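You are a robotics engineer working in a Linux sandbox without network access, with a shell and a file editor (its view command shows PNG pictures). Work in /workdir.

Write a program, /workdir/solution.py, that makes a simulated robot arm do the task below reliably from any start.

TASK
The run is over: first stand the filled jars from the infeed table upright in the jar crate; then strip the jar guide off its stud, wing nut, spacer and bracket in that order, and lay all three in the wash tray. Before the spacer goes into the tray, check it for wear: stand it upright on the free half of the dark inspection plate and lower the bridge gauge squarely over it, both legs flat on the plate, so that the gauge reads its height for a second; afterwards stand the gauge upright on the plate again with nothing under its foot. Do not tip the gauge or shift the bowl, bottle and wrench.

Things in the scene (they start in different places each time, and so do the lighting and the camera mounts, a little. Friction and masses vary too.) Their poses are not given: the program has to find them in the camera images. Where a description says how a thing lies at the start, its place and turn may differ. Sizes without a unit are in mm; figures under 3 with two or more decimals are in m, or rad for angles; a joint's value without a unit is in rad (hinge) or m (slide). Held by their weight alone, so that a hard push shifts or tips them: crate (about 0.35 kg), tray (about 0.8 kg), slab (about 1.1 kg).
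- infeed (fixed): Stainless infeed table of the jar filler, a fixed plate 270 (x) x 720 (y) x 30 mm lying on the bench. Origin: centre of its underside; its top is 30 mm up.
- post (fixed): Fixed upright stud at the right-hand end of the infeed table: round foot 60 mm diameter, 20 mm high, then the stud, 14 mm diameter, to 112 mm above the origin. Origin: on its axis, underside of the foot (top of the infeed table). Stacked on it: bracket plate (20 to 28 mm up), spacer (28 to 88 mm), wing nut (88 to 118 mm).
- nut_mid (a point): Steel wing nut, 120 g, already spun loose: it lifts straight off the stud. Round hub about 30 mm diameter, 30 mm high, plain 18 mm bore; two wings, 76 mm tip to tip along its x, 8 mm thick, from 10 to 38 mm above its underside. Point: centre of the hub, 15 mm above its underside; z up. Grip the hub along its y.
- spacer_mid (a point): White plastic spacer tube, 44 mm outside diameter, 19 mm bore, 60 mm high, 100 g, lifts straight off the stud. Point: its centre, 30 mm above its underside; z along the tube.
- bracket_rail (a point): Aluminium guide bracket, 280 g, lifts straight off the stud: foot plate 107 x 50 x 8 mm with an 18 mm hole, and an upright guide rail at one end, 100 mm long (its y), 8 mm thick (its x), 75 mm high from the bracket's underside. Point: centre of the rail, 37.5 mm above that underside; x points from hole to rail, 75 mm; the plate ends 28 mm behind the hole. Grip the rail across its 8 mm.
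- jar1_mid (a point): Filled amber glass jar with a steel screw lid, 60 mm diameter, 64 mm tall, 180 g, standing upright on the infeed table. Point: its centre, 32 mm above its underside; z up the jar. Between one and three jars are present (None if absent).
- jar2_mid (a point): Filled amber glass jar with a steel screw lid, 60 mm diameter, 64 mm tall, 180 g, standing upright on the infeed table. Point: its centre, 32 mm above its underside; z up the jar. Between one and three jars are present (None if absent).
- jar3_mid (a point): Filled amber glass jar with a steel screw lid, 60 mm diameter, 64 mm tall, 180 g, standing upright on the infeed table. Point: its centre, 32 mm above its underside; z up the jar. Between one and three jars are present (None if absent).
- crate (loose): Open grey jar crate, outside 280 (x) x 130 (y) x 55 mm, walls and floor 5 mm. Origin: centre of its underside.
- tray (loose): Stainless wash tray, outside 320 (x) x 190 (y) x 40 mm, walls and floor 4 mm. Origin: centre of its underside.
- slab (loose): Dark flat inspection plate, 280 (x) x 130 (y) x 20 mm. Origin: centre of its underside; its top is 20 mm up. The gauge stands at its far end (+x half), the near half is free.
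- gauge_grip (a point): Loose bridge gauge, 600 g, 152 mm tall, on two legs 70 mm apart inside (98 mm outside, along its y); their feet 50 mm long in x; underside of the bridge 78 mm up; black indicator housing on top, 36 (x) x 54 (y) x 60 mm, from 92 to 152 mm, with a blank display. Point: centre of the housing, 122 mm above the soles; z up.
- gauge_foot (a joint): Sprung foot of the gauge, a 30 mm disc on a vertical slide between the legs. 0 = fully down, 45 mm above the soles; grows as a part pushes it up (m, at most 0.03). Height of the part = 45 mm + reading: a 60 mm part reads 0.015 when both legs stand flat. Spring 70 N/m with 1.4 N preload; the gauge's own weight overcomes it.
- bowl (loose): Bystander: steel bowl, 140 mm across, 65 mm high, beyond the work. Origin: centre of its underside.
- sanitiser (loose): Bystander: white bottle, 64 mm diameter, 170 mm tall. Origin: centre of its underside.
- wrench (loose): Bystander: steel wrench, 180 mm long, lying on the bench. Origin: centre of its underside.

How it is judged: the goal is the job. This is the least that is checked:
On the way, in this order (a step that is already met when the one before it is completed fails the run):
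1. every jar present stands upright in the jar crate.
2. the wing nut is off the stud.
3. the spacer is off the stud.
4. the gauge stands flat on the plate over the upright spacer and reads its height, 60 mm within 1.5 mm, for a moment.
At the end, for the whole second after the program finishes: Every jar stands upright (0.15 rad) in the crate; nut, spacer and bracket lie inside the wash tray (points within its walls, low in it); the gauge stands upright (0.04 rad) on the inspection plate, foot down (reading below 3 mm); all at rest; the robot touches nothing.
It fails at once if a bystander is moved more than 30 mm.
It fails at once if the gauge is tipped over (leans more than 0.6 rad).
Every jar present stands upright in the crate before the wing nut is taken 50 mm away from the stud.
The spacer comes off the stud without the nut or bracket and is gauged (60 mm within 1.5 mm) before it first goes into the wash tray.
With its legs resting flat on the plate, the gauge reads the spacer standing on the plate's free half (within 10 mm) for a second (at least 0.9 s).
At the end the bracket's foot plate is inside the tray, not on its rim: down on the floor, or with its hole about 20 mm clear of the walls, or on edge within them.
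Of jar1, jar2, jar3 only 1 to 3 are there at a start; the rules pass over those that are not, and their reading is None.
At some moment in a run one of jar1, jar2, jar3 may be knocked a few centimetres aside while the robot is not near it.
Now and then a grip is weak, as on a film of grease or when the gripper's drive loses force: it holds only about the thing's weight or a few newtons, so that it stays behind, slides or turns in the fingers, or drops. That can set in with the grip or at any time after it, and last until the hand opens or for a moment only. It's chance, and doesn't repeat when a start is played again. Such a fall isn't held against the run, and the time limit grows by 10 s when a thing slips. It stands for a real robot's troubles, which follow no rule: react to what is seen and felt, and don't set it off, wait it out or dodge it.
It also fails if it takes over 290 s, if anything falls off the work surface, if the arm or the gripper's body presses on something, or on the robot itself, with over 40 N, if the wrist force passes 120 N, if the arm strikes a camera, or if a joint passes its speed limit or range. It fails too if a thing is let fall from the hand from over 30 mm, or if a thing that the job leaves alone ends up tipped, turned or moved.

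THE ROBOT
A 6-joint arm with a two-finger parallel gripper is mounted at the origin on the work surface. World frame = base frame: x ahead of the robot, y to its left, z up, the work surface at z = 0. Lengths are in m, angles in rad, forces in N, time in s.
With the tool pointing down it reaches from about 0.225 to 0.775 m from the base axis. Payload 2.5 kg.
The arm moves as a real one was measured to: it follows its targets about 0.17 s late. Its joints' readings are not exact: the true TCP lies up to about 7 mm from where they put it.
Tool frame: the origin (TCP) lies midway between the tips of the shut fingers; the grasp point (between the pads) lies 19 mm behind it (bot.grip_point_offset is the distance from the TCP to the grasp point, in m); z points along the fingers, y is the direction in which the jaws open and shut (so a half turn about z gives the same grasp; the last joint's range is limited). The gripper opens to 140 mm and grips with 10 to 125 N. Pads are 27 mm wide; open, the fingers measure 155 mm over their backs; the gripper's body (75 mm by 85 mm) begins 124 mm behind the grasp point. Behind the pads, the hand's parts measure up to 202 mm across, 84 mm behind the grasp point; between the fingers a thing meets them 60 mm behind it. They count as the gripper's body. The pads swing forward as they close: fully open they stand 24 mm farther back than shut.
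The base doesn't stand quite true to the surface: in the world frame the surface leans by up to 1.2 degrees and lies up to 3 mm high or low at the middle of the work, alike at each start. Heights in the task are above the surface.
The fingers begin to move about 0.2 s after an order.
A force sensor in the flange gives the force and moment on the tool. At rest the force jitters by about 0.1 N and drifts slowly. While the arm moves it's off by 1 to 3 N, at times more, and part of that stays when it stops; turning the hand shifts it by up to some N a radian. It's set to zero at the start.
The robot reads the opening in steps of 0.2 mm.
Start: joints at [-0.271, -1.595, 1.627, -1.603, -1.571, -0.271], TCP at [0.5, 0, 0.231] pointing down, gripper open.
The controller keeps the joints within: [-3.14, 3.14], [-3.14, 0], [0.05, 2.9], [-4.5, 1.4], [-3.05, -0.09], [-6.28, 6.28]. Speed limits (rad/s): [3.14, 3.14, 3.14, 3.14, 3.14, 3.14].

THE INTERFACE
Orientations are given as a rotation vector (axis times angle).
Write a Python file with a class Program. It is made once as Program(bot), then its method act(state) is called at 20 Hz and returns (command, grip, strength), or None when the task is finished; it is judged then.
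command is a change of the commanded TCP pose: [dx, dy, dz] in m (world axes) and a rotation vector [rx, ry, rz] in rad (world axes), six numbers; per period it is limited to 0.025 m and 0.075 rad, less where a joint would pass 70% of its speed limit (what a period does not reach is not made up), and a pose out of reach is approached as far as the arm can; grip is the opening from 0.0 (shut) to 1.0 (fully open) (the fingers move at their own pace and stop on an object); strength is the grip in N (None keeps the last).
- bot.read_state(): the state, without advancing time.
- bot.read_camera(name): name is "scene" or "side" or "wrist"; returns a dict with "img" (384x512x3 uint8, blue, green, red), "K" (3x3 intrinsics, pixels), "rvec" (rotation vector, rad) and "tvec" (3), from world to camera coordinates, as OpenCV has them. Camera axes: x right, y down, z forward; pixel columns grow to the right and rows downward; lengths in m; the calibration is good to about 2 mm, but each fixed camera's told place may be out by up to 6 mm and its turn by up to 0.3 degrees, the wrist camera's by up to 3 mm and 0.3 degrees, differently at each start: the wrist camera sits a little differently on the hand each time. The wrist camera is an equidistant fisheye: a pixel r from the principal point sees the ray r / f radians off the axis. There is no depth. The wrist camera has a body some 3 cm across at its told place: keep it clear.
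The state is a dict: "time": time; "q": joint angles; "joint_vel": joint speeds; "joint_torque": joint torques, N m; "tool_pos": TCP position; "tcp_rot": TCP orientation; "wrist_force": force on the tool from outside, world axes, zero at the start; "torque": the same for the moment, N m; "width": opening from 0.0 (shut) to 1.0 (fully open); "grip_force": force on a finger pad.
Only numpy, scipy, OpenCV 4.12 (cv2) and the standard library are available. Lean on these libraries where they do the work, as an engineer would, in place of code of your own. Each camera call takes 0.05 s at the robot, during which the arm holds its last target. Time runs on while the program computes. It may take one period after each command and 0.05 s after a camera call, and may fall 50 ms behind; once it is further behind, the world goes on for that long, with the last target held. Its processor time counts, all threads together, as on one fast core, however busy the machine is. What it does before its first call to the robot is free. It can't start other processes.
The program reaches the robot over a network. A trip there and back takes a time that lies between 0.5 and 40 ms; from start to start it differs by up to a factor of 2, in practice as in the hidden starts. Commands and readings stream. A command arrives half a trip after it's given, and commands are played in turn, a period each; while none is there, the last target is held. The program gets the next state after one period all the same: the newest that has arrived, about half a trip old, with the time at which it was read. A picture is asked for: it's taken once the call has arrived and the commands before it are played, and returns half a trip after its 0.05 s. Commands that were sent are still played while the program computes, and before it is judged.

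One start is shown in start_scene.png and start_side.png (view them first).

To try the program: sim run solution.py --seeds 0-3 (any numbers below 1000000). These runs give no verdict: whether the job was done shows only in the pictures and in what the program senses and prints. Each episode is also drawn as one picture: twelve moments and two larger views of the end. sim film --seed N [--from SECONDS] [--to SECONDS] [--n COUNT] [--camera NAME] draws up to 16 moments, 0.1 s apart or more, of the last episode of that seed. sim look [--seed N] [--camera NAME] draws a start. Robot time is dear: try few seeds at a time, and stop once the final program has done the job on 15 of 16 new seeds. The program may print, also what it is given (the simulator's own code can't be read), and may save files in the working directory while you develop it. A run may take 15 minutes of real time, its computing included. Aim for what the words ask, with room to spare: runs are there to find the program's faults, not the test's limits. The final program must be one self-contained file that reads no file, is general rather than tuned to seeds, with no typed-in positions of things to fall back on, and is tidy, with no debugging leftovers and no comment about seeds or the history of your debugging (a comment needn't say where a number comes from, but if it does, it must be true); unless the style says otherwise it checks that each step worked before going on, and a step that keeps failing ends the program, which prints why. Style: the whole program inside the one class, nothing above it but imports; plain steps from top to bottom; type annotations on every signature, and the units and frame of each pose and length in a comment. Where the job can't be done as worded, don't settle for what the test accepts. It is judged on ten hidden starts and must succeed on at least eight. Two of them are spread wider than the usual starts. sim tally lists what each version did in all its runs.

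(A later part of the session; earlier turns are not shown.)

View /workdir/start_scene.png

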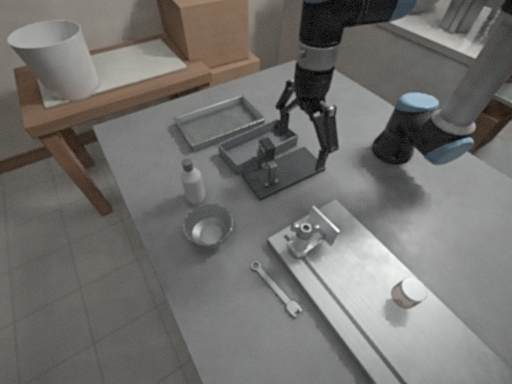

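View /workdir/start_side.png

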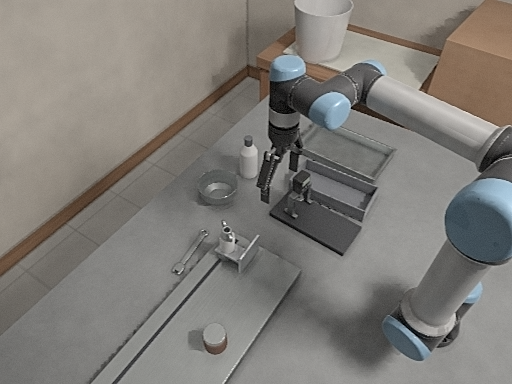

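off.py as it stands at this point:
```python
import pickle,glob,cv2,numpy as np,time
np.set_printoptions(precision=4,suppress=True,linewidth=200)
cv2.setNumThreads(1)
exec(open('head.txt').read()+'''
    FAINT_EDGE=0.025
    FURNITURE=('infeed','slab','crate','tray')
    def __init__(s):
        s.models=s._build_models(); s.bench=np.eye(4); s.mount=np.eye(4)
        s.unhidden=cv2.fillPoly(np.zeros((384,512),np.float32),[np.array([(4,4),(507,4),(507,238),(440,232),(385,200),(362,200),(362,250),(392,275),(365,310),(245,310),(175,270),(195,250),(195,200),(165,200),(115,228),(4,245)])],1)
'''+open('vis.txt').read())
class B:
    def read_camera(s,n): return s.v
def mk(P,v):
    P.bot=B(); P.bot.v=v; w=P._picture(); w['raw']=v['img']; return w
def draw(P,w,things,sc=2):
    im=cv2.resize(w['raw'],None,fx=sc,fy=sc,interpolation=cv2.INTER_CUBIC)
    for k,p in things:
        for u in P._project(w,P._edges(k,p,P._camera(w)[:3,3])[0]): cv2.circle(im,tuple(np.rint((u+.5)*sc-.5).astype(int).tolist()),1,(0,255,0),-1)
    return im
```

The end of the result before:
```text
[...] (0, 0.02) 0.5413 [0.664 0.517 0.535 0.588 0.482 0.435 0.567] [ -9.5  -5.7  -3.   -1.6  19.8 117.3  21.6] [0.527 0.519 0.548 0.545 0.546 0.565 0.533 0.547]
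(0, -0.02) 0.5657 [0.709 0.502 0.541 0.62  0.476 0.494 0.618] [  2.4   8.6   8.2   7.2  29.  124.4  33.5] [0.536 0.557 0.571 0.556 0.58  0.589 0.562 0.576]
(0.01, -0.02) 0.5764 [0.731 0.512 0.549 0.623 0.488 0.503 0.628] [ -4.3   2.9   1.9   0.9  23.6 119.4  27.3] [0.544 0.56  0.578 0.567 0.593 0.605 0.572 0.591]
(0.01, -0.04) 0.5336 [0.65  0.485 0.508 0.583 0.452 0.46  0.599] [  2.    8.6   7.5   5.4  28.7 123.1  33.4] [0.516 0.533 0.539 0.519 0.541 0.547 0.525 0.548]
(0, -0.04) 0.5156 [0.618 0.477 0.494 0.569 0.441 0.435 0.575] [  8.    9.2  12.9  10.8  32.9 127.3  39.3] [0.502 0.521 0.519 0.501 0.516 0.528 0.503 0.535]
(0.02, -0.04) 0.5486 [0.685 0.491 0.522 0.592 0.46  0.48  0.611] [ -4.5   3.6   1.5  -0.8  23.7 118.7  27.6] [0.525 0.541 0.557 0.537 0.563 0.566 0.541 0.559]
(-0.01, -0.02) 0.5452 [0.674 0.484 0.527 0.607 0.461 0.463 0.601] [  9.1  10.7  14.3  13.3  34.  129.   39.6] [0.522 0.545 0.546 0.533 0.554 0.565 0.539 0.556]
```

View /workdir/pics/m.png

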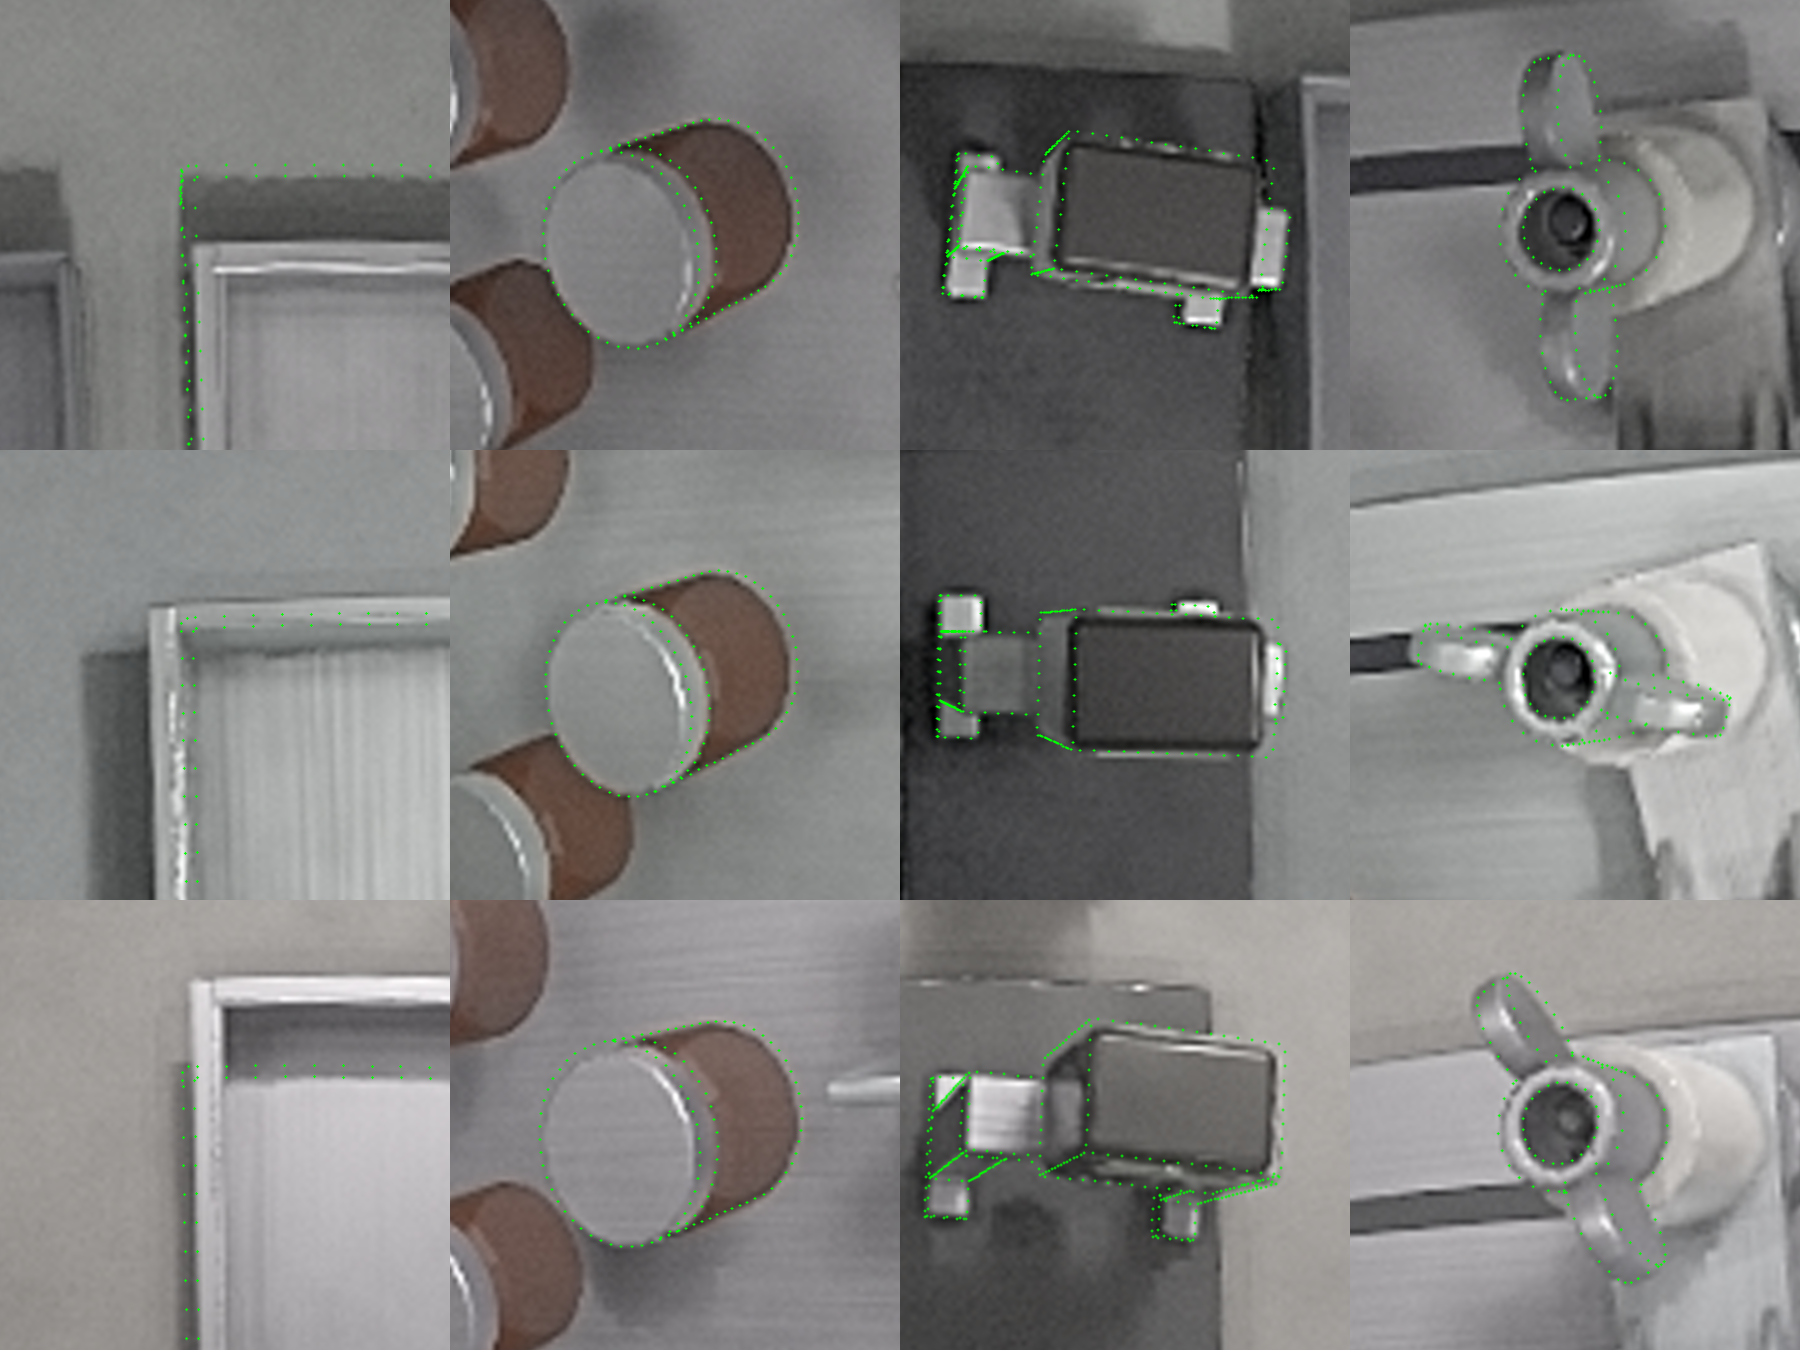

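```bash
cd /workdir; cat > t3.py <<'E'
from off import *
D=[]
P=Program()
def tray(o,i,h):
    b=P._box
    return P._model([b((-160,160),(-95,95),(0,4)),*(b((s*(160+o),s*(160-i)),(-95-o,95+o),(h-6,h)) for s in(-1,1)),*(b((-160-o,160+o),(s*(95+o),s*(95-i)),(h-6,h)) for s in(-1,1))][1:]+P._bin(160,95,h-1,4),10,np.pi)
P.models['tray']=tray(4,4.5,41)
for f in sorted(glob.glob('d/v_*.pkl')):
    v,_=pickle.load(open(f,'rb')); V=[mk(P,v[i]) for i in (1,4,5)]
    F=[P._fit('tray',V,p) for p in P._search('tray',V,P._pose((.5,-.3,.003)),(.2,.3),3)]
    print(' | '.join('%.2f %s %.2f'%(s,(p[:3,3]*1000).round().astype(int),P._yaw(p)) for s,p in F))
    D.append((V,max(F,key=lambda a:a[0])[1]))
for o,i,h in product((2,3,4,5,6),(2,3,4.5),(41,)):
    P.models['tray']=tray(o,i,h)
    R=np.array([(lambda a:(a[0],a[1][2,3]*1000))(P._fit('tray',V,p)) for V,p in D]); print(o,i,h,R.mean(0),R[:,1].round(1))
E
OMP_NUM_THREADS=1 python3 t3.py
```

```text
0.59 [ 479 -477   14] 0.03 | 0.50 [ 483 -466   -8] 0.04 | 0.38 [ 544 -387    5] -1.55
0.64 [ 619 -367    3] -0.02 | 0.50 [ 622 -176   -8] -0.02 | 0.31 [ 551 -102   14] -1.55
0.61 [ 451 -497   12] 0.03 | 0.47 [ 484 -494    6] 0.05 | 0.45 [ 480 -492  -13] 0.04
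0.65 [ 471 -510   11] -0.01 | 0.56 [ 495 -511   10] -0.01 | 0.37 [ 449 -320    4] -0.03
0.60 [ 543 -466   15] 0.03 | 0.42 [ 543 -451    0] -0.04 | 0.37 [ 501 -276   12] 0.02
0.61 [ 506 -435   13] 0.03 | 0.42 [ 506 -404   11] -0.00 | 0.30 [502 -88  -1] -1.58
0.47 [ 494 -477    6] -0.02 | 0.54 [ 471 -474  -11] 0.02 | 0.44 [ 471 -481   -7] -0.03
0.60 [ 444 -428   12] -0.02 | 0.34 [ 550 -195    2] 0.03 | 0.38 [ 606 -199    0] 0.00
2 2 41 [0.5648 9.5842] [ 12.2  14.5  15.2  10.9  13.5  10.9 -13.7  13.3]
2 3 41 [0.5718 9.4885] [ 12.   15.9  15.   10.8  13.7  10.7 -14.2  12. ]
2 4.5 41 [ 0.5662 11.0845] [ 17.1   7.5  15.3  13.4  17.6  15.  -12.8  15.5]
3 2 41 [0.5829 8.8127] [ 11.4  15.1  14.2   8.3  12.9   9.9 -12.1  10.8]
3 3 41 [0.5909 8.9496] [ 11.7  14.9  14.2   8.6  13.2  10.7 -12.8  11.1]
3 4.5 41 [ 0.5748 10.4749] [15.7  4.1 14.2 12.2 16.5 14.4 -8.3 15. ]
4 2 41 [0.6163 7.7019] [ 10.3  11.9  12.5   7.3  11.7   9.6 -11.8  10. ]
4 3 41 [0.6325 7.867 ] [ 10.8  10.3  12.3   7.8  12.2  10.4 -11.5  10.7]
4 4.5 41 [0.6043 9.4584] [14.1  4.9 12.7 11.1 15.  13.2 -9.3 13.9]
5 2 41 [0.6477 6.3287] [  9.2   8.9  10.8   6.5  10.5   8.9 -13.3   9.2]
5 3 41 [0.6643 6.7668] [  9.7   9.2  10.8   7.   11.1   9.5 -13.    9.9]
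5 4.5 41 [0.6293 8.4397] [ 12.5   6.2  11.2   9.9  13.5  12.  -10.5  12.6]
6 2 41 [0.6649 5.0117] [  8.2   7.7   8.6   5.6   9.4   7.8 -15.4   8.2]
6 3 41 [0.6794 5.5764] [  8.8   8.3   8.8   6.2  10.    8.4 -14.8   9. ]
6 4.5 41 [0.631  7.1498] [ 11.    5.8   9.9   8.8  12.   10.8 -12.4  11.4]
```

```bash
cd /workdir; cat > main.txt <<'E'
    """Crates the jars, strips the jar guide, gauges the spacer and fills the wash tray.

    Lengths are in m, angles in rad, forces in N and times in s, unless a comment says mm.
    The bench frame is the base frame, leant and lifted so that the measured surface is z = 0.
    A "pose" is a 4x4 matrix. A "stance" is the TCP as [x, y, z, yaw, tilt] in the bench frame:
    at yaw 0 the jaws close along y, and tilt leans the hand about that line, away from straight down.
    Steps are generators that yield one command a period. They raise RuntimeError for a mishap
    that is worth another try, and GiveUp to end the program.
    """

    class GiveUp(Exception):
        """A step keeps failing."""

    Steps = Generator[np.ndarray, None, Any]

    PERIOD = 0.05  # s
    FULL_OPENING = 0.14  # m between the pads
    TRAVEL_HEIGHT = 0.205  # m, TCP above the bench; clears the gauge and the bottle
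    CARRY_GAP = 0.025  # m between a carried thing and what it passes over
    MAP_CELL = 0.004  # m, side of a cell of the height map
    MAP_CORNER = np.array([-0.1, -1.0])  # m, bench frame, first cell of the height map
    FAINT_EDGE = 0.025  # log brightness a pixel at which an edge counts half
    FURNITURE = ("infeed", "slab", "crate", "tray")
    FLOOR = {"infeed": 0.030, "slab": 0.020, "crate": 0.005, "tray": 0.004}  # m above the bench
    ON_STUD = {"bracket": 0.020, "spacer": 0.028, "nut": 0.088}  # m, underside above the post's origin
    STRENGTH = {"jar": 40.0, "nut": 40.0, "spacer": 30.0, "bracket": 60.0, "gauge": 60.0}  # N

    def __init__(self, bot: Any) -> None:
        self.bot = bot
        self.models = self._build_models()
        self.bench = np.eye(4)  # bench frame in the base frame, m
        self.mount = np.eye(4)  # true wrist camera in the frame of the told one, m
        self.things: dict[str, np.ndarray] = {}  # last known poses, bench frame, m
        self.held: str | None = None
        self.in_hand = np.eye(4)  # pose of the held thing, tool frame, m
        self.held_width = 0.0  # m between the pads when it was gripped
        self.opening, self.strength = self.FULL_OPENING, 20.0  # orders to the gripper, m and N
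        self.state = bot.read_state()
        self.ordered = self._pose(self.state["tool_pos"], self.state["tcp_rot"])  # TCP, base frame, m
        self.stance = np.r_[self.state["tool_pos"], self._yaw(self.ordered), 0.0]  # as last ordered
        self.steps = self._job()

    def act(self, state: dict) -> tuple[np.ndarray, float, float] | None:
        """Next command (change of TCP pose, base axes, m and rad), opening and strength."""
        self.state = state
        try:
            return next(self.steps), self.opening / self.FULL_OPENING, self.strength
        except StopIteration:
            self._say("job done")
        except (self.GiveUp, RuntimeError) as reason:
            self._say(f"stopped: {reason}")
        return None

    def _say(self, text: str) -> None:
        print(f"{self.state['time']:6.1f} s  {text}")

    # ----------------------------------------------------------------- the job

    def _job(self) -> Steps:
        yield from self._survey()
        yield from self._calibrate()
        for jar in self._jars():
            yield from self._bring(jar, "crate")
        yield from self._bring("nut", "tray")
        yield from self._bring("spacer", "slab")
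        yield from self._gauge_spacer()
        yield from self._bring("spacer", "tray")
        yield from self._bring("bracket", "tray")

    def _jars(self) -> list[str]:
        return [name for name in self.things if name.startswith("jar")]

    @staticmethod
    def _kind(name: str) -> str:
        return name.rstrip("0123456789")

    def _survey(self) -> Steps:
        """Sweep the wrist camera over the arm's reach and find everything."""
        views = []
        for x, y in ((0.52, -0.12), (0.50, -0.32), (0.38, -0.42), (0.39, -0.18), (0.40, 0.05),
                     (0.43, 0.42), (0.50, 0.22)):  # TCP, base frame, m
            yield from self._move([[x, y, 0.36, 0, 0]], 0.4)
            views.append(self._picture())
        right, left = views[:5], [views[0], *views[4:]]
        self.things["infeed"] = self._best("infeed", left, self._pose((0.5, 0.4, 0)), (0.2, 0.25))[1]
        self.things["crate"] = self._best("crate", right, self._pose((0.52, -0.25, 0)), (0.22, 0.38))[1]
        self.things["slab"] = self._best("slab", right, self._pose((0.52, -0.25, 0)), (0.22, 0.38))[1]
        self.things["tray"] = self._best("tray", right, self._pose((0.52, -0.25, 0)), (0.22, 0.38))[1]
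        slab, infeed = self.things["slab"], self.things["infeed"]
        self.things["gauge"] = self._best("gauge", right, slab @ self._pose((0.07, 0, 0.02)), (0.08, 0.05))[1]
        nut = self._best("nut", left, infeed @ self._pose((0, -0.26, 0.118)), (0.14, 0.11))[1]
        post = nut @ self._pose((0, 0, -self.ON_STUD["nut"]))
        bracket = self._best("bracket", left, post @ self._pose((0, 0, 0.02)), (0.004, 0.004))[1]
        self.things.update(nut=nut, post=post, bracket=bracket, spacer=post @ self._pose((0, 0, 0.028)))
        for number in (1, 2, 3):
            score, pose = self._best(f"jar{number}", left, infeed @ self._pose((0, 0, 0.03)), (0.17, 0.36))
            if score > 0.35:
                self.things[f"jar{number}"] = pose

    def _best(self, name: str, views: list[dict], rest: np.ndarray, reach: Sequence[float]) -> tuple[float, np.ndarray]:
        kind = self._kind(name)
        found = [(0.0, rest)]
        for guess in self._search(kind, views, rest, reach, 6 if max(reach) > 0.1 else 2):
            others = [pose for other, pose in self.things.items() if other != name and
                      (self._kind(other) in ("jar", "post") and kind == "jar" or other in self.FURNITURE and kind in self.FURNITURE)]
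            if any(np.linalg.norm((pose - guess)[:2, 3]) < (0.05 if kind == "jar" else 0.11) for pose in others):
                continue
            score, pose = self._fit(kind, views, guess)
            found.append((score - 20 * max(0.0, abs(pose[2, 3] - rest[2, 3]) - 0.008), pose))
        return max(found, key=lambda entry: entry[0])

    def _calibrate(self) -> Steps:
        """See the wing nut with the hand turned three ways, which shows how the camera sits on it."""
        views = []
        for yaw in (-1.5, 0.0, 1.5):
            place = self.things["nut"][:2, 3] - 0.11 * np.array([np.cos(yaw), np.sin(yaw)])  # bench frame, m
            yield from self._travel([*place, self.TRAVEL_HEIGHT + 0.02, yaw, 0])
            views.append(self._picture())
        for _ in range(2):
            score, self.things["nut"] = self._fit("nut", views, self.things["nut"], calibrate=True)

    def _look(self, place: np.ndarray) -> Steps:
        """Two pictures of a place (bench frame, m), one from either side."""
        views = []
        for side in sorted((-0.075, 0.075), key=lambda y: abs(place[1] + y - self.stance[1])):
            spot = place[:2] + [-0.085, side - 0.017]  # TCP, bench frame, m; the camera sits ahead of it
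            spot *= np.clip(np.linalg.norm(spot), 0.27, 0.72) / np.linalg.norm(spot)
            yield from self._travel([*spot, self.TRAVEL_HEIGHT, 0, 0])
            views.append(self._picture())
        return views

    def _locate(self, name: str) -> Steps:
        views = yield from self._look(self._centre(name))
        score, pose = self._best(name, views, self.things[name], (0.07, 0.07) if "jar" in name else (0.02, 0.02))
        if score < 0.25:
            raise self.GiveUp(f"the {name} is lost")
        self.things[name] = pose

    def _centre(self, name: str) -> np.ndarray:
        """Middle of a thing's bounding box (bench frame, m)."""
        return self._apply(self.things[name], self.models[self._kind(name)]["centre"])

    def _bring(self, name: str, goal: str) -> Steps:
        yield from self._locate(name)
        for _ in range(4):
            try:
                yield from self._pick(name)
                target = self._choose_spot(name, goal)
                yield from self._carry(target)
                yield from self._set_down(target)
                yield from self._locate(name)
                return
            except RuntimeError as mishap:
                self._say(f"{name}: {mishap}")
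                yield from self._let_go()
                yield from self._locate(name)
        raise self.GiveUp(name)

    def _gauge_spacer(self) -> Steps:
        slab = self.things["slab"]
        yield from self._locate("gauge")
        for place in (self.things["spacer"][:3, 3], self._apply(slab, (0.06, 0, 0.02))):
            yield from self._pick("gauge")
            yield from self._move([self.stance + [0, 0, 0.03, 0, 0]], 0.1)
            line = self._apply(np.linalg.inv(slab), np.array([self.stance[:3], place]))
            start = self._apply(slab, (line[0, 0], line[1, 1], 0))
            if line[0, 0] > 0:
                yield from self._move([[*start[:2], self.stance[2], self._yaw(slab), 0]], 0.1)
            yield from self._move([[*place[:2], *self.stance[2:]]], 0.1)
            yield from self._set_down(self.stance - [0, 0, 0.04, 0, 0])
            yield from self._locate("gauge")

    # ---------------------------------------------------------------- handling

    def _grasps(self, name: str) -> tuple[list[np.ndarray], float]:
        """Stances in which the thing can be gripped as it lies, and its width (m) between the pads."""
        kind, pose = self._kind(name), self.things[name]
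        # Where the fingertips go (thing's frame, m), and the width there (m).
        tips, width = {"jar": ((0, 0, 0.020), 0.060), "spacer": ((0, 0, 0.022), 0.044),
                       "nut": ((0, 0, 0.007), 0.030), "bracket": ((0.075, 0, 0.036), 0.008),
                       "gauge": ((0, 0, 0.106), 0.054)}[kind]
        place = self._apply(pose, tips) - [0, 0, self._setback(width)]
        if kind in ("jar", "spacer"):
            yaws = np.linspace(-np.pi / 2, np.pi / 2, 19)
        else:
            yaws = [self._half_turn(self._yaw(pose) + (np.pi / 2 if kind == "bracket" else 0))]
        return [np.r_[place, yaw, 0] for yaw in yaws], width

    def _pick(self, name: str) -> Steps:
        """Grip a thing and lift it just clear of what it stands on."""
        grasps, width = self._grasps(name)
        opening, terrain = width + 0.022, self._terrain(name)
        grasp = max(grasps, key=lambda g: min(self._hand_room(g, opening, terrain), 0.018) - 0.002 * abs(g[3]))
        self.opening, self.strength = opening, 15.0
        yield from self._travel(grasp + [0, 0, 0.055, 0, 0])
        yield from self._move([grasp], 0.06, limit=8.0)
        unloaded = self.state["wrist_force"]
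        self.opening = 0.0
        yield from self._give_way(unloaded, 0.0, 12)
        self.strength = self.STRENGTH[self._kind(name)]
        yield from self._give_way(unloaded, 0.0, 8)
        if abs(self._width() - width) > 0.006:
            raise RuntimeError(f"the fingers shut to {1000 * self._width():.0f} mm")
        self.held, self.held_width = name, self._width()
        self.in_hand = np.linalg.inv(self._tool(grasp)) @ self.things[name]
        rise = 0.01
        if name in self.ON_STUD and np.linalg.norm((self.things[name] - self.things["post"])[:2, 3]) < 0.012:
            rise += 0.112 - self.ON_STUD[name]
        yield from self._give_way(unloaded, rise, int(rise / 0.003) + 1)

    def _give_way(self, unloaded: np.ndarray, rise: float, periods: int) -> Steps:
        """Rise by `rise` m, yielding sideways to force beyond `unloaded` (N, base axes)."""
        for _ in range(periods):
            force = self.state["wrist_force"] - unloaded
            if rise and force[2] < -30:
                raise RuntimeError("it jams")
            push = np.sign(force[:2]) * (np.abs(force[:2]) - 2.0).clip(0, 15)
            yield from self._order(self.stance + [*(2e-5 * push), rise / periods, 0, 0])

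    def _choose_spot(self, name: str, goal: str) -> np.ndarray:
        """Stance that sets the held thing down in `goal` with room for it and for the hand."""
        kind, base, terrain = self._kind(name), self.things[goal], self._terrain(name)
        floor = base[2, 3] + self.FLOOR[goal]
        room = ndimage.distance_transform_edt(np.abs(terrain - floor) < 0.003) * self.MAP_CELL
        # Preferred place along the goal's x axis, m from its middle.
        wish = -0.07 if goal == "slab" else {"jar": 0.088, "nut": 0.10, "spacer": 0.03, "bracket": -0.08}[kind]
        model, options = self.models[kind], []
        half = self.models[goal]["points"].max(axis=0)
        spots = np.array(list(product(np.arange(-half[0], half[0], 0.004), np.linspace(-half[1], half[1], 21), [0])))
        places = self._apply(base, spots)[:, :2]
        for yaw in self._yaw(base) + np.linspace(-np.pi / 2, np.pi / 2, 13):
            hanging = self._tool([0, 0, 0, yaw, 0]) @ self.in_hand
            points, centre = self._apply(hanging, model["points"]), self._apply(hanging, model["centre"])
            gaps = self._on_map(room, places[:, None] + (points - centre)[::3, :2]).min(axis=1)
            merit = gaps.clip(0, 0.022) - 0.03 * np.abs(spots[:, 0] - wish) - 0.05 * np.abs(spots[:, 1])
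            for i in np.argsort(-merit)[:3]:
                stance = np.r_[places[i] - centre[:2], floor - points[:, 2].min(), yaw, 0]
                hand = min(self._hand_room(stance, self.held_width + 0.016, terrain), 0.015)
                options.append((merit[i] + hand - 0.001 * abs(yaw) - 0.0012 * abs(yaw - self.stance[3]), stance))
        return max(options, key=lambda option: option[0])[1]

    def _carry(self, target: np.ndarray) -> Steps:
        """Take the held thing to above the stance `target`, low and round tall things where it can."""
        terrain = ndimage.maximum_filter(self._terrain(self.held), 9)
        load = self._apply(self.in_hand, self.models[self._kind(self.held)]["points"][::3])
        hand = [self._box(*np.linspace(low, high, 5).T) for low, high in self._hand_boxes(self.held_width)]
        body = np.vstack([load, *hand])  # tool frame, m
        share = np.linspace(0, 1, 50)
        routes = []
        for inward in (0.0, 0.04, 0.08, 0.12, 0.16, 0.20, 0.25):  # m, detour towards the robot
            route = self.stance + share[:, None] * (target - self.stance)
            radius = np.linalg.norm(route[:, :2], axis=1)
            bent = np.maximum(radius - inward * np.sin(np.pi * share) ** 0.7, np.minimum(radius, 0.3))
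            route[:, :2] *= (bent / radius)[:, None]
            points = np.array([self._apply(self._tool(stance), body) for stance in route])
            route[:, 2] += (self._on_map(terrain, points) - points[..., 2]).max(axis=1) + self.CARRY_GAP
            run = np.r_[0, np.cumsum(np.linalg.norm(np.diff(route[:, :2], axis=0), axis=1))]
            route[:, 2] = (route[:, 2] - (np.abs(run[:, None] - run) - 0.015).clip(0)).max(axis=1)
            routes.append((run[-1] + 6 * route[:, 2].mean() + np.abs(np.diff(route[:, 2])).sum(), route))
        route = min(routes, key=lambda entry: entry[0])[1]
        if route[0, 2] > self.stance[2]:
            yield from self._move(route[:1], 0.15, settle=False)
        yield from self._move(route[1:], 0.22)

    def _set_down(self, target: np.ndarray) -> Steps:
        """Lower the held thing until it is felt to stand, near the stance `target`, and let go."""
        yield from self._move([target + [0, 0, 0.012, 0, 0]], 0.06, limit=8.0)
        hanging = self.state["wrist_force"][2]
        while self.state["wrist_force"][2] - hanging < (5.0 if self.held == "gauge" else 2.0):
            if self.stance[2] < target[2] - 0.015:
                raise RuntimeError("no ground is felt under it")
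            yield from self._order(self.stance - [0, 0, 0.0005, 0, 0])
        yield from self._halt()
        yield from self._let_go()

    def _let_go(self) -> Steps:
        """Open the fingers a little, rise clear, then open them fully."""
        if self.held:
            self.things[self.held] = self._tool(self.stance) @ self.in_hand
        self.held, self.opening = None, min(self._width() + 0.016, self.FULL_OPENING)
        yield from self._wait(0.5)
        yield from self._move([[*self.stance[:2], max(self.stance[2], self.TRAVEL_HEIGHT), *self.stance[3:]]],
                              0.25, settle=False, limit=np.inf)
        self.opening = self.FULL_OPENING

    # ------------------------------------------------------------------ motion

    def _order(self, stance: np.ndarray) -> Steps:
        """Order a stance for one period, and notice if the held thing has left the fingers."""
        self.stance = np.array(stance, float)
        before, self.ordered = self.ordered, self.bench @ self._tool(stance)
        turn = Rotation.from_matrix(self.ordered[:3, :3] @ before[:3, :3].T).as_rotvec()
        yield np.r_[(self.ordered - before)[:3, 3], turn]
        if self.held and self._width() < 0.5 * self.held_width:
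            self.things[self.held] = self._measured_tool() @ self.in_hand
            self.held = None
            raise RuntimeError("it slipped out of the fingers")

    def _wait(self, seconds: float) -> Steps:
        for _ in range(round(seconds / self.PERIOD)):
            yield from self._order(self.stance)

    def _halt(self) -> Steps:
        """Take back the part of the ordered move that the lagging arm has not made yet."""
        yield from self._move([[*self._measured_tool()[:3, 3], *self.stance[3:]]], 0.4, limit=np.inf, ease=1)

    def _move(self, stances: Iterable[Sequence[float]], speed: float, settle: bool = True,
              limit: float = 15.0, ease: int = 6) -> Steps:
        """Pass through stances at `speed` m/s, easing in and out over `ease` periods.

        A change of wrist force beyond `limit` N stops the move.
        """
        path = np.vstack([self.stance, *stances])
        legs = np.diff(path, axis=0)
        seconds = np.maximum(np.linalg.norm(legs[:, :3], axis=1) / speed, np.linalg.norm(legs[:, 3:], axis=1) / 1.0)
        clock = np.r_[0, np.cumsum(seconds + 1e-6)]
        ticks = np.linspace(0, clock[-1], int(clock[-1] / self.PERIOD) + 2)
        track = np.stack([np.convolve(np.pad(np.interp(ticks, clock, column), ease - 1, "edge"),
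                                      np.ones(ease) / ease, "valid") for column in path.T], axis=1)[1:]
        unloaded = self.state["wrist_force"]
        for i in range(len(track) + (12 if settle else 0)):
            yield from self._order(track[min(i, len(track) - 1)])
            if np.linalg.norm(self.state["wrist_force"] - unloaded) > limit:
                yield from self._halt()
                raise RuntimeError("something is in the way")
            if i > len(track) + 2 and np.linalg.norm(self.state["tool_pos"] - self.ordered[:3, 3]) < 0.0004:
                break

    def _travel(self, stance: Sequence[float]) -> Steps:
        """Take the empty hand to a stance, over the top of everything."""
        corners = [[*end[:2], max(end[2], self.TRAVEL_HEIGHT), *end[3:]] for end in (self.stance, stance)]
        if stance[2] < self.TRAVEL_HEIGHT:
            yield from self._move(corners, 0.35, settle=False)
            yield from self._move([stance], 0.25)
        else:
            yield from self._move(corners, 0.35)

    # ------------------------------------------------------ the hand and its room

    def _tool(self, stance: Sequence[float]) -> np.ndarray:
        """TCP pose (bench frame, m) of a stance."""
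        return (self._pose(stance[:3], (0, 0, stance[3])) @ self._pose(turn=(0, stance[4], 0))
                @ np.diag([1.0, -1.0, -1.0, 1.0]))

    def _measured_tool(self) -> np.ndarray:
        """TCP pose (bench frame, m) as the joints read."""
        return np.linalg.inv(self.bench) @ self._pose(self.state["tool_pos"], self.state["tcp_rot"])

    def _width(self) -> float:
        """Measured gap between the pads, m."""
        return self.state["width"] * self.FULL_OPENING

    @staticmethod
    def _setback(opening: float) -> float:
        """How far (m) the fingertips stand behind the TCP at an opening (m)."""
        return 0.024 * (max(opening, 0.0) / 0.14) ** 2.4

    @staticmethod
    def _half_turn(yaw: float) -> float:
        """The yaw (rad) nearest 0 that differs from `yaw` by half turns."""
        return (yaw + np.pi / 2) % np.pi - np.pi / 2

    def _hand_boxes(self, opening: float) -> np.ndarray:
        """Low and high corners (tool frame, m) of boxes round pads, links, knuckles, body and camera."""
        y, tip = opening / 2, -self._setback(opening)
        wide = max(y + 0.033, 0.068)
        finger = np.array([[(-0.014, y, -0.079), (0.014, y + 0.009, tip)],
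                           [(-0.016, y, -0.110), (0.016, y + 0.032, tip - 0.050)]])
        return np.vstack([finger, np.sort(finger * [1, -1, 1], axis=1),
                          [[(-0.020, -wide, -0.150), (0.020, wide, -0.095)],
                           [(-0.045, -0.068, -0.350), (0.045, 0.068, -0.140)],
                           [(0.045, -0.040, -0.250), (0.090, 0.005, -0.205)]]])

    def _terrain(self, without: str) -> np.ndarray:
        """Height map (m above the bench) of all known things but one."""
        tops = []
        for name, pose in self.things.items():
            if name != without:
                tops += [self._apply(pose, part) for part in self.models[self._kind(name)]["parts"]]
        terrain = np.zeros((275, 500), np.float32)
        for corners in sorted(tops, key=lambda part: part[:, 2].max()):
            cells = np.rint((corners[:, :2] - self.MAP_CORNER) / self.MAP_CELL).astype(np.int32)
            cv2.fillConvexPoly(terrain, cv2.convexHull(cells[:, ::-1].copy()), corners[:, 2].max())
        return terrain

    def _on_map(self, values: np.ndarray, points: np.ndarray) -> np.ndarray:
        """Values of a map under points (bench frame, m)."""
        cells = np.rint((points[..., :2] - self.MAP_CORNER) / self.MAP_CELL).astype(int)
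        cells = cells.clip(0, np.array(values.shape) - 1)
        return values[cells[..., 0], cells[..., 1]]

    def _hand_room(self, stance: np.ndarray, opening: float, terrain: np.ndarray) -> float:
        """Gap (m, negative if they overlap) between the hand at a stance and things that reach up to it."""
        cells = np.argwhere(terrain > stance[2] - 0.002)
        points = np.c_[cells * self.MAP_CELL + self.MAP_CORNER, terrain[tuple(cells.T)]]
        points = points[np.linalg.norm(points[:, :2] - stance[:2], axis=1) < 0.14 + 0.2 * abs(stance[4])]
        points = self._apply(np.linalg.inv(self._tool(stance)), points)[:, None]
        boxes = self._hand_boxes(opening)
        return float(np.maximum(boxes[:, 0] - points, points - boxes[:, 1]).max(axis=2).min(initial=1.0))

E
python3 - <<'E'
s=open('vis.txt').read()
s=s.replace('''        return {"image": image, "K": np.asarray(shot["K"]), "camera": np.linalg.inv(told)}
''','''        view = {"image": image, "K": np.asarray(shot["K"]), "camera": np.linalg.inv(told)}
        clear = np.zeros(image.shape[:2], np.float32)
        clear[1:290, 1:-1] = 1  # the rows below show only the gripper
        for box in self._hand_boxes(self._width())[:5]:
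            pixels = self._project(view, self._apply(self._measured_tool(), self._box(*box.T)))
            cv2.fillConvexPoly(clear, cv2.convexHull(pixels.astype(np.int32)), 0)
        return {**view, "clear": cv2.erode(clear, np.ones((9, 9), np.uint8))}
''').replace('self.unhidden','view["clear"]')
s=s.replace('''< 0.7, "period": period}''','''< 0.7, "period": period,
                "parts": [part / 1000 for part in parts],
                "centre": (np.min(points, axis=0) + np.max(points, axis=0)) / 2}''')
s=s.replace('''model(self._bin(160, 95, 40, 4), 10''','''model([*self._bin(160, 95, 42, 4), *rolled_rim], 10''').replace('''        return {
            "infeed"''','''        rolled_rim = [side + [0, 0, 37] for side in self._bin(166.5, 101.5, 6, 9.5)[1:]]
        return {
            "infeed"''').replace('drum(30, (0, 54)), drum(30, (54, 64))','drum(29.5, (0, 54)), drum(29.5, (54, 64))')
s=s.replace('''    @staticmethod
    def _box(x''','''    @staticmethod
    def _box(x''')
open('solution.py','w').write(open('head.txt').read()+open('main.txt').read()+s)
E
cat > devtail.txt <<'E'

import pickle, time as _t, traceback
np.set_printoptions(precision=3,suppress=True,linewidth=200)
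Base=Program
class Spy:
    def __init__(s,b): s.b=b
    def read_state(s): return s.b.read_state()
    def read_camera(s,n): s.last=s.b.read_camera(n); return s.last
class Program(Base):
    VERB=VERBOSE
    def __init__(s,bot):
        s.L=[];s.V=[];s.F=[];s.H=[];s.id=int(_t.time()*1000)%100000000; s.n=0
        super().__init__(Spy(bot))
    def dump(s): pickle.dump(dict(L=s.L,V=s.V,F=s.F,H=s.H),open('d/r_%d.pkl'%s.id,'wb'))
    def act(s,st):
        if not s.L: print('id',s.id)
        try: r=super().act(st)
        except Exception: print(traceback.format_exc()); r=None
        g=s.steps; stack=[]
        while g is not None and hasattr(g,'gi_code'): stack.append(g.gi_code.co_name); g=g.gi_yieldfrom
        s.L.append((st,s.stance.copy(),s.held,s.opening,s.strength,stack))
        if r is None or len(s.L)%600==0 or (np.linalg.norm(st['wrist_force'])>90): s.dump()
        return s.tamper(r,stack) if r is not None else r
    def tamper(s,r,stack): return r
    def _picture(s):
        v=super()._picture(); v['i']=len(s.V)
        s.V.append(dict(raw=s.bot.last['img'],K=v['K'],camera=v['camera'],clear=v['clear']>0,t=s.state['time'],held=s.held,in_hand=s.in_hand,tool=s._measured_tool(),bench=s.bench.copy(),mount=s.mount.copy(),things=dict(s.things))); return v
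    def _best(s,name,views,rest,reach,*a,**k):
        r=super()._best(name,views,rest,reach,*a,**k)
        s.F.append((name,[v['i'] for v in views],rest,reach,r,s.bench.copy(),s.mount.copy(),dict(s.things)))
        if s.VERB: s._say('best %s %.2f %s yaw %.2f d %s'%(name,r[0],(r[1][:3,3]*1000).round(1),s._yaw(r[1]),((r[1]-rest)[:3,3]*1000).round(1)))
        return r
    def _let_go(s,*a,**k):
        if s.held and s.VERB: s._say('let go %s %s w %.1f'%(s.held,((s._measured_tool()@s.in_hand)[:3,3]*1000).round(1),s._width()*1000))
        yield from super()._let_go(*a,**k)
    def _calibrate(s):
        yield from super()._calibrate(); print('mount',s.mount[:3,3]*1000,'bench',s.bench[:3,2],s._apply(s.bench,(.5,0,0)))
E
cat > mk.sh <<'E'
(cat solution.py; echo "VERBOSE=$1"; cat devtail.txt $2) > dev.py
E
cat > x1.txt <<'E'
    def _set_down(s,t):
        s._picture()
        yield from super()._set_down(t)
E
sh mk.sh 1 x1.txt; time sim run dev.py --seeds 2-3
```

```text
seed 2: stopped at 84.85 s: the force at the wrist passed 120 N (84.85 s, 4.25 s of it while the program computed)
  peaks (forces smoothed over 0.04 s; joint_speed as a share of its limit): {'wrist_N': 121.36, 'joint_speed': 0.45}
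  printed:
    id 16474411
       9.1 s  best infeed 0.68 [479.5 356.4  -5.4] yaw 0.02 d [-20.5 -43.6  -5.4]
       9.1 s  best crate 0.51 [ 508.2 -153.9    0.7] yaw 0.02 d [-11.8  96.1   0.7]
       9.1 s  best slab 0.67 [ 574.4 -310.9    6.5] yaw 0.02 d [ 54.4 -60.9   6.5]
       9.1 s  best tray 0.68 [ 463.9 -504.3    5.6] yaw 0.00 d [ -56.1 -254.3    5.6]
       9.1 s  best gauge 0.53 [ 640.7 -299.1   25.8] yaw 0.13 d [-3.8 10.1 -0.7]
       9.1 s  best nut 0.54 [554.1  84.1 119.4] yaw 0.57 d [ 69.6 -12.3   6.8]
       9.1 s  best bracket 0.47 [555.9  81.8  49.5] yaw -3.06 d [ 1.8 -2.4 -1.9]
       9.1 s  best jar1 0.69 [414.  310.9  25.4] yaw 0.05 d [-65.5 -45.5   0.8]
       9.1 s  best jar2 0.64 [472.7 232.1  28.3] yaw 0.14 d [  -6.8 -124.4    3.6]
       9.1 s  best jar3 0.59 [530.4 322.9  29.9] yaw 0.03 d [ 50.9 -33.6   5.3]
    mount [-7.642 10.458  0.   ] bench [0. 0. 1.] [0.5 0.  0. ]
      22.9 s  best jar1 0.77 [404.9 318.8  28. ] yaw 0.12 d [-9.2  7.9  2.6]
      33.9 s  let go jar1 [ 592.3 -152.5    8.2] w 58.8
      37.5 s  best jar1 0.61 [ 591.8 -145.4    9.9] yaw 0.07 d [-0.3  7.   1.7]
      40.5 s  best jar2 0.76 [463.  239.3  28.2] yaw 0.18 d [-9.7  7.2 -0.1]
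      50.8 s  let go jar2 [ 512.3 -153.9    9.7] w 57.5
      54.4 s  best jar2 0.59 [ 517.2 -147.     9.5] yaw 0.08 d [ 5.1  6.8 -0.3]
      57.6 s  best jar3 0.74 [519.1 330.3  29. ] yaw 0.12 d [-11.3   7.4  -1. ]
      68.6 s  let go jar3 [ 436.6 -155.5    7.6] w 58.7
      72.2 s  best jar3 0.61 [ 436.8 -148.5    9. ] yaw 0.05 d [0.5 6.7 1.5]
      74.5 s  best nut 0.31 [548.1  71.5  33. ] yaw 0.96 d [ -7.8 -13.5   1.9]
      78.4 s  nut: something is in the way
      82.5 s  best nut 0.33 [552.6  71.9  38.4] yaw 1.73 d [4.6 0.4 5.4]
seed 3: stopped at 68.77 s: the force at the wrist passed 120 N (68.77 s, 4.09 s of it while the program computed)
  peaks (forces smoothed over 0.04 s; joint_speed as a share of its limit): {'wrist_N': 133.41, 'joint_speed': 0.44}
  printed:
    id 16474412
       9.0 s  best infeed 0.72 [510.5 360.1  -2. ] yaw 0.04 d [ 10.5 -39.9  -2. ]
       9.0 s  best crate 0.60 [ 475.2 -277.4    6.3] yaw -0.03 d [-44.8 -27.4   6.3]
       9.0 s  best slab 0.67 [ 460.3 -127.5    1.3] yaw 0.03 d [-59.7 122.5   1.3]
       9.0 s  best tray 0.70 [ 442.6 -472.8    5.7] yaw -0.05 d [ -77.4 -222.8    5.7]
       9.0 s  best gauge 0.51 [ 535.6 -122.1   26. ] yaw 0.08 d [5.3 3.5 4.7]
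       9.0 s  best nut 0.53 [605.4  76.4 121.1] yaw 0.49 d [ 85.1 -23.9   5.1]
       9.0 s  best bracket 0.46 [606.3  74.3  50.6] yaw 2.97 d [ 0.9 -2.1 -2.5]
       9.0 s  best jar1 0.68 [453.1 315.1  26.6] yaw 0.12 d [-57.3 -45.   -1.4]
       9.0 s  best jar2 0.61 [572.3 314.9  29.2] yaw 0.09 d [ 61.9 -45.2   1.2]
       9.0 s  best jar3 0.26 [558.1 100.8  23.3] yaw -0.11 d [  47.6 -259.3   -4.8]
    mount [-4.235 11.501  0.   ] bench [0. 0. 1.] [0.5 0.  0. ]
      22.5 s  best jar1 0.78 [443.7 319.1  25.9] yaw -0.01 d [-9.5  3.9 -0.7]
      34.9 s  let go jar1 [ 547.3 -279.7    6.9] w 58.8
      39.2 s  best jar1 0.47 [ 522.5 -239.    13.8] yaw -0.94 d [-24.6  40.6   6.9]
      42.3 s  best jar2 0.61 [560.  318.6  29.4] yaw 0.18 d [-12.3   3.7   0.2]
      54.0 s  let go jar2 [ 447.2 -276.7    9.3] w 58.8
      58.2 s  best jar2 0.47 [ 441.1 -261.5   11.6] yaw 1.19 d [-6.  15.   2.3]
      60.8 s  best nut 0.28 [600.7  60.4  41. ] yaw 0.70 d [ -1.8 -14.2  -1.9]
      63.2 s  nut: something is in the way
      66.7 s  best nut 0.27 [610.1  57.5  45.1] yaw 1.24 d [ 9.5 -2.9  4.1]
seed 2 drawn, picture: /workdir/pics/film_18_2.png
seed 3 drawn, picture: /workdir/pics/film_18_3.png
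2 run

real	2m51.186s
user	0m0.056s
sys	0m0.010s
```

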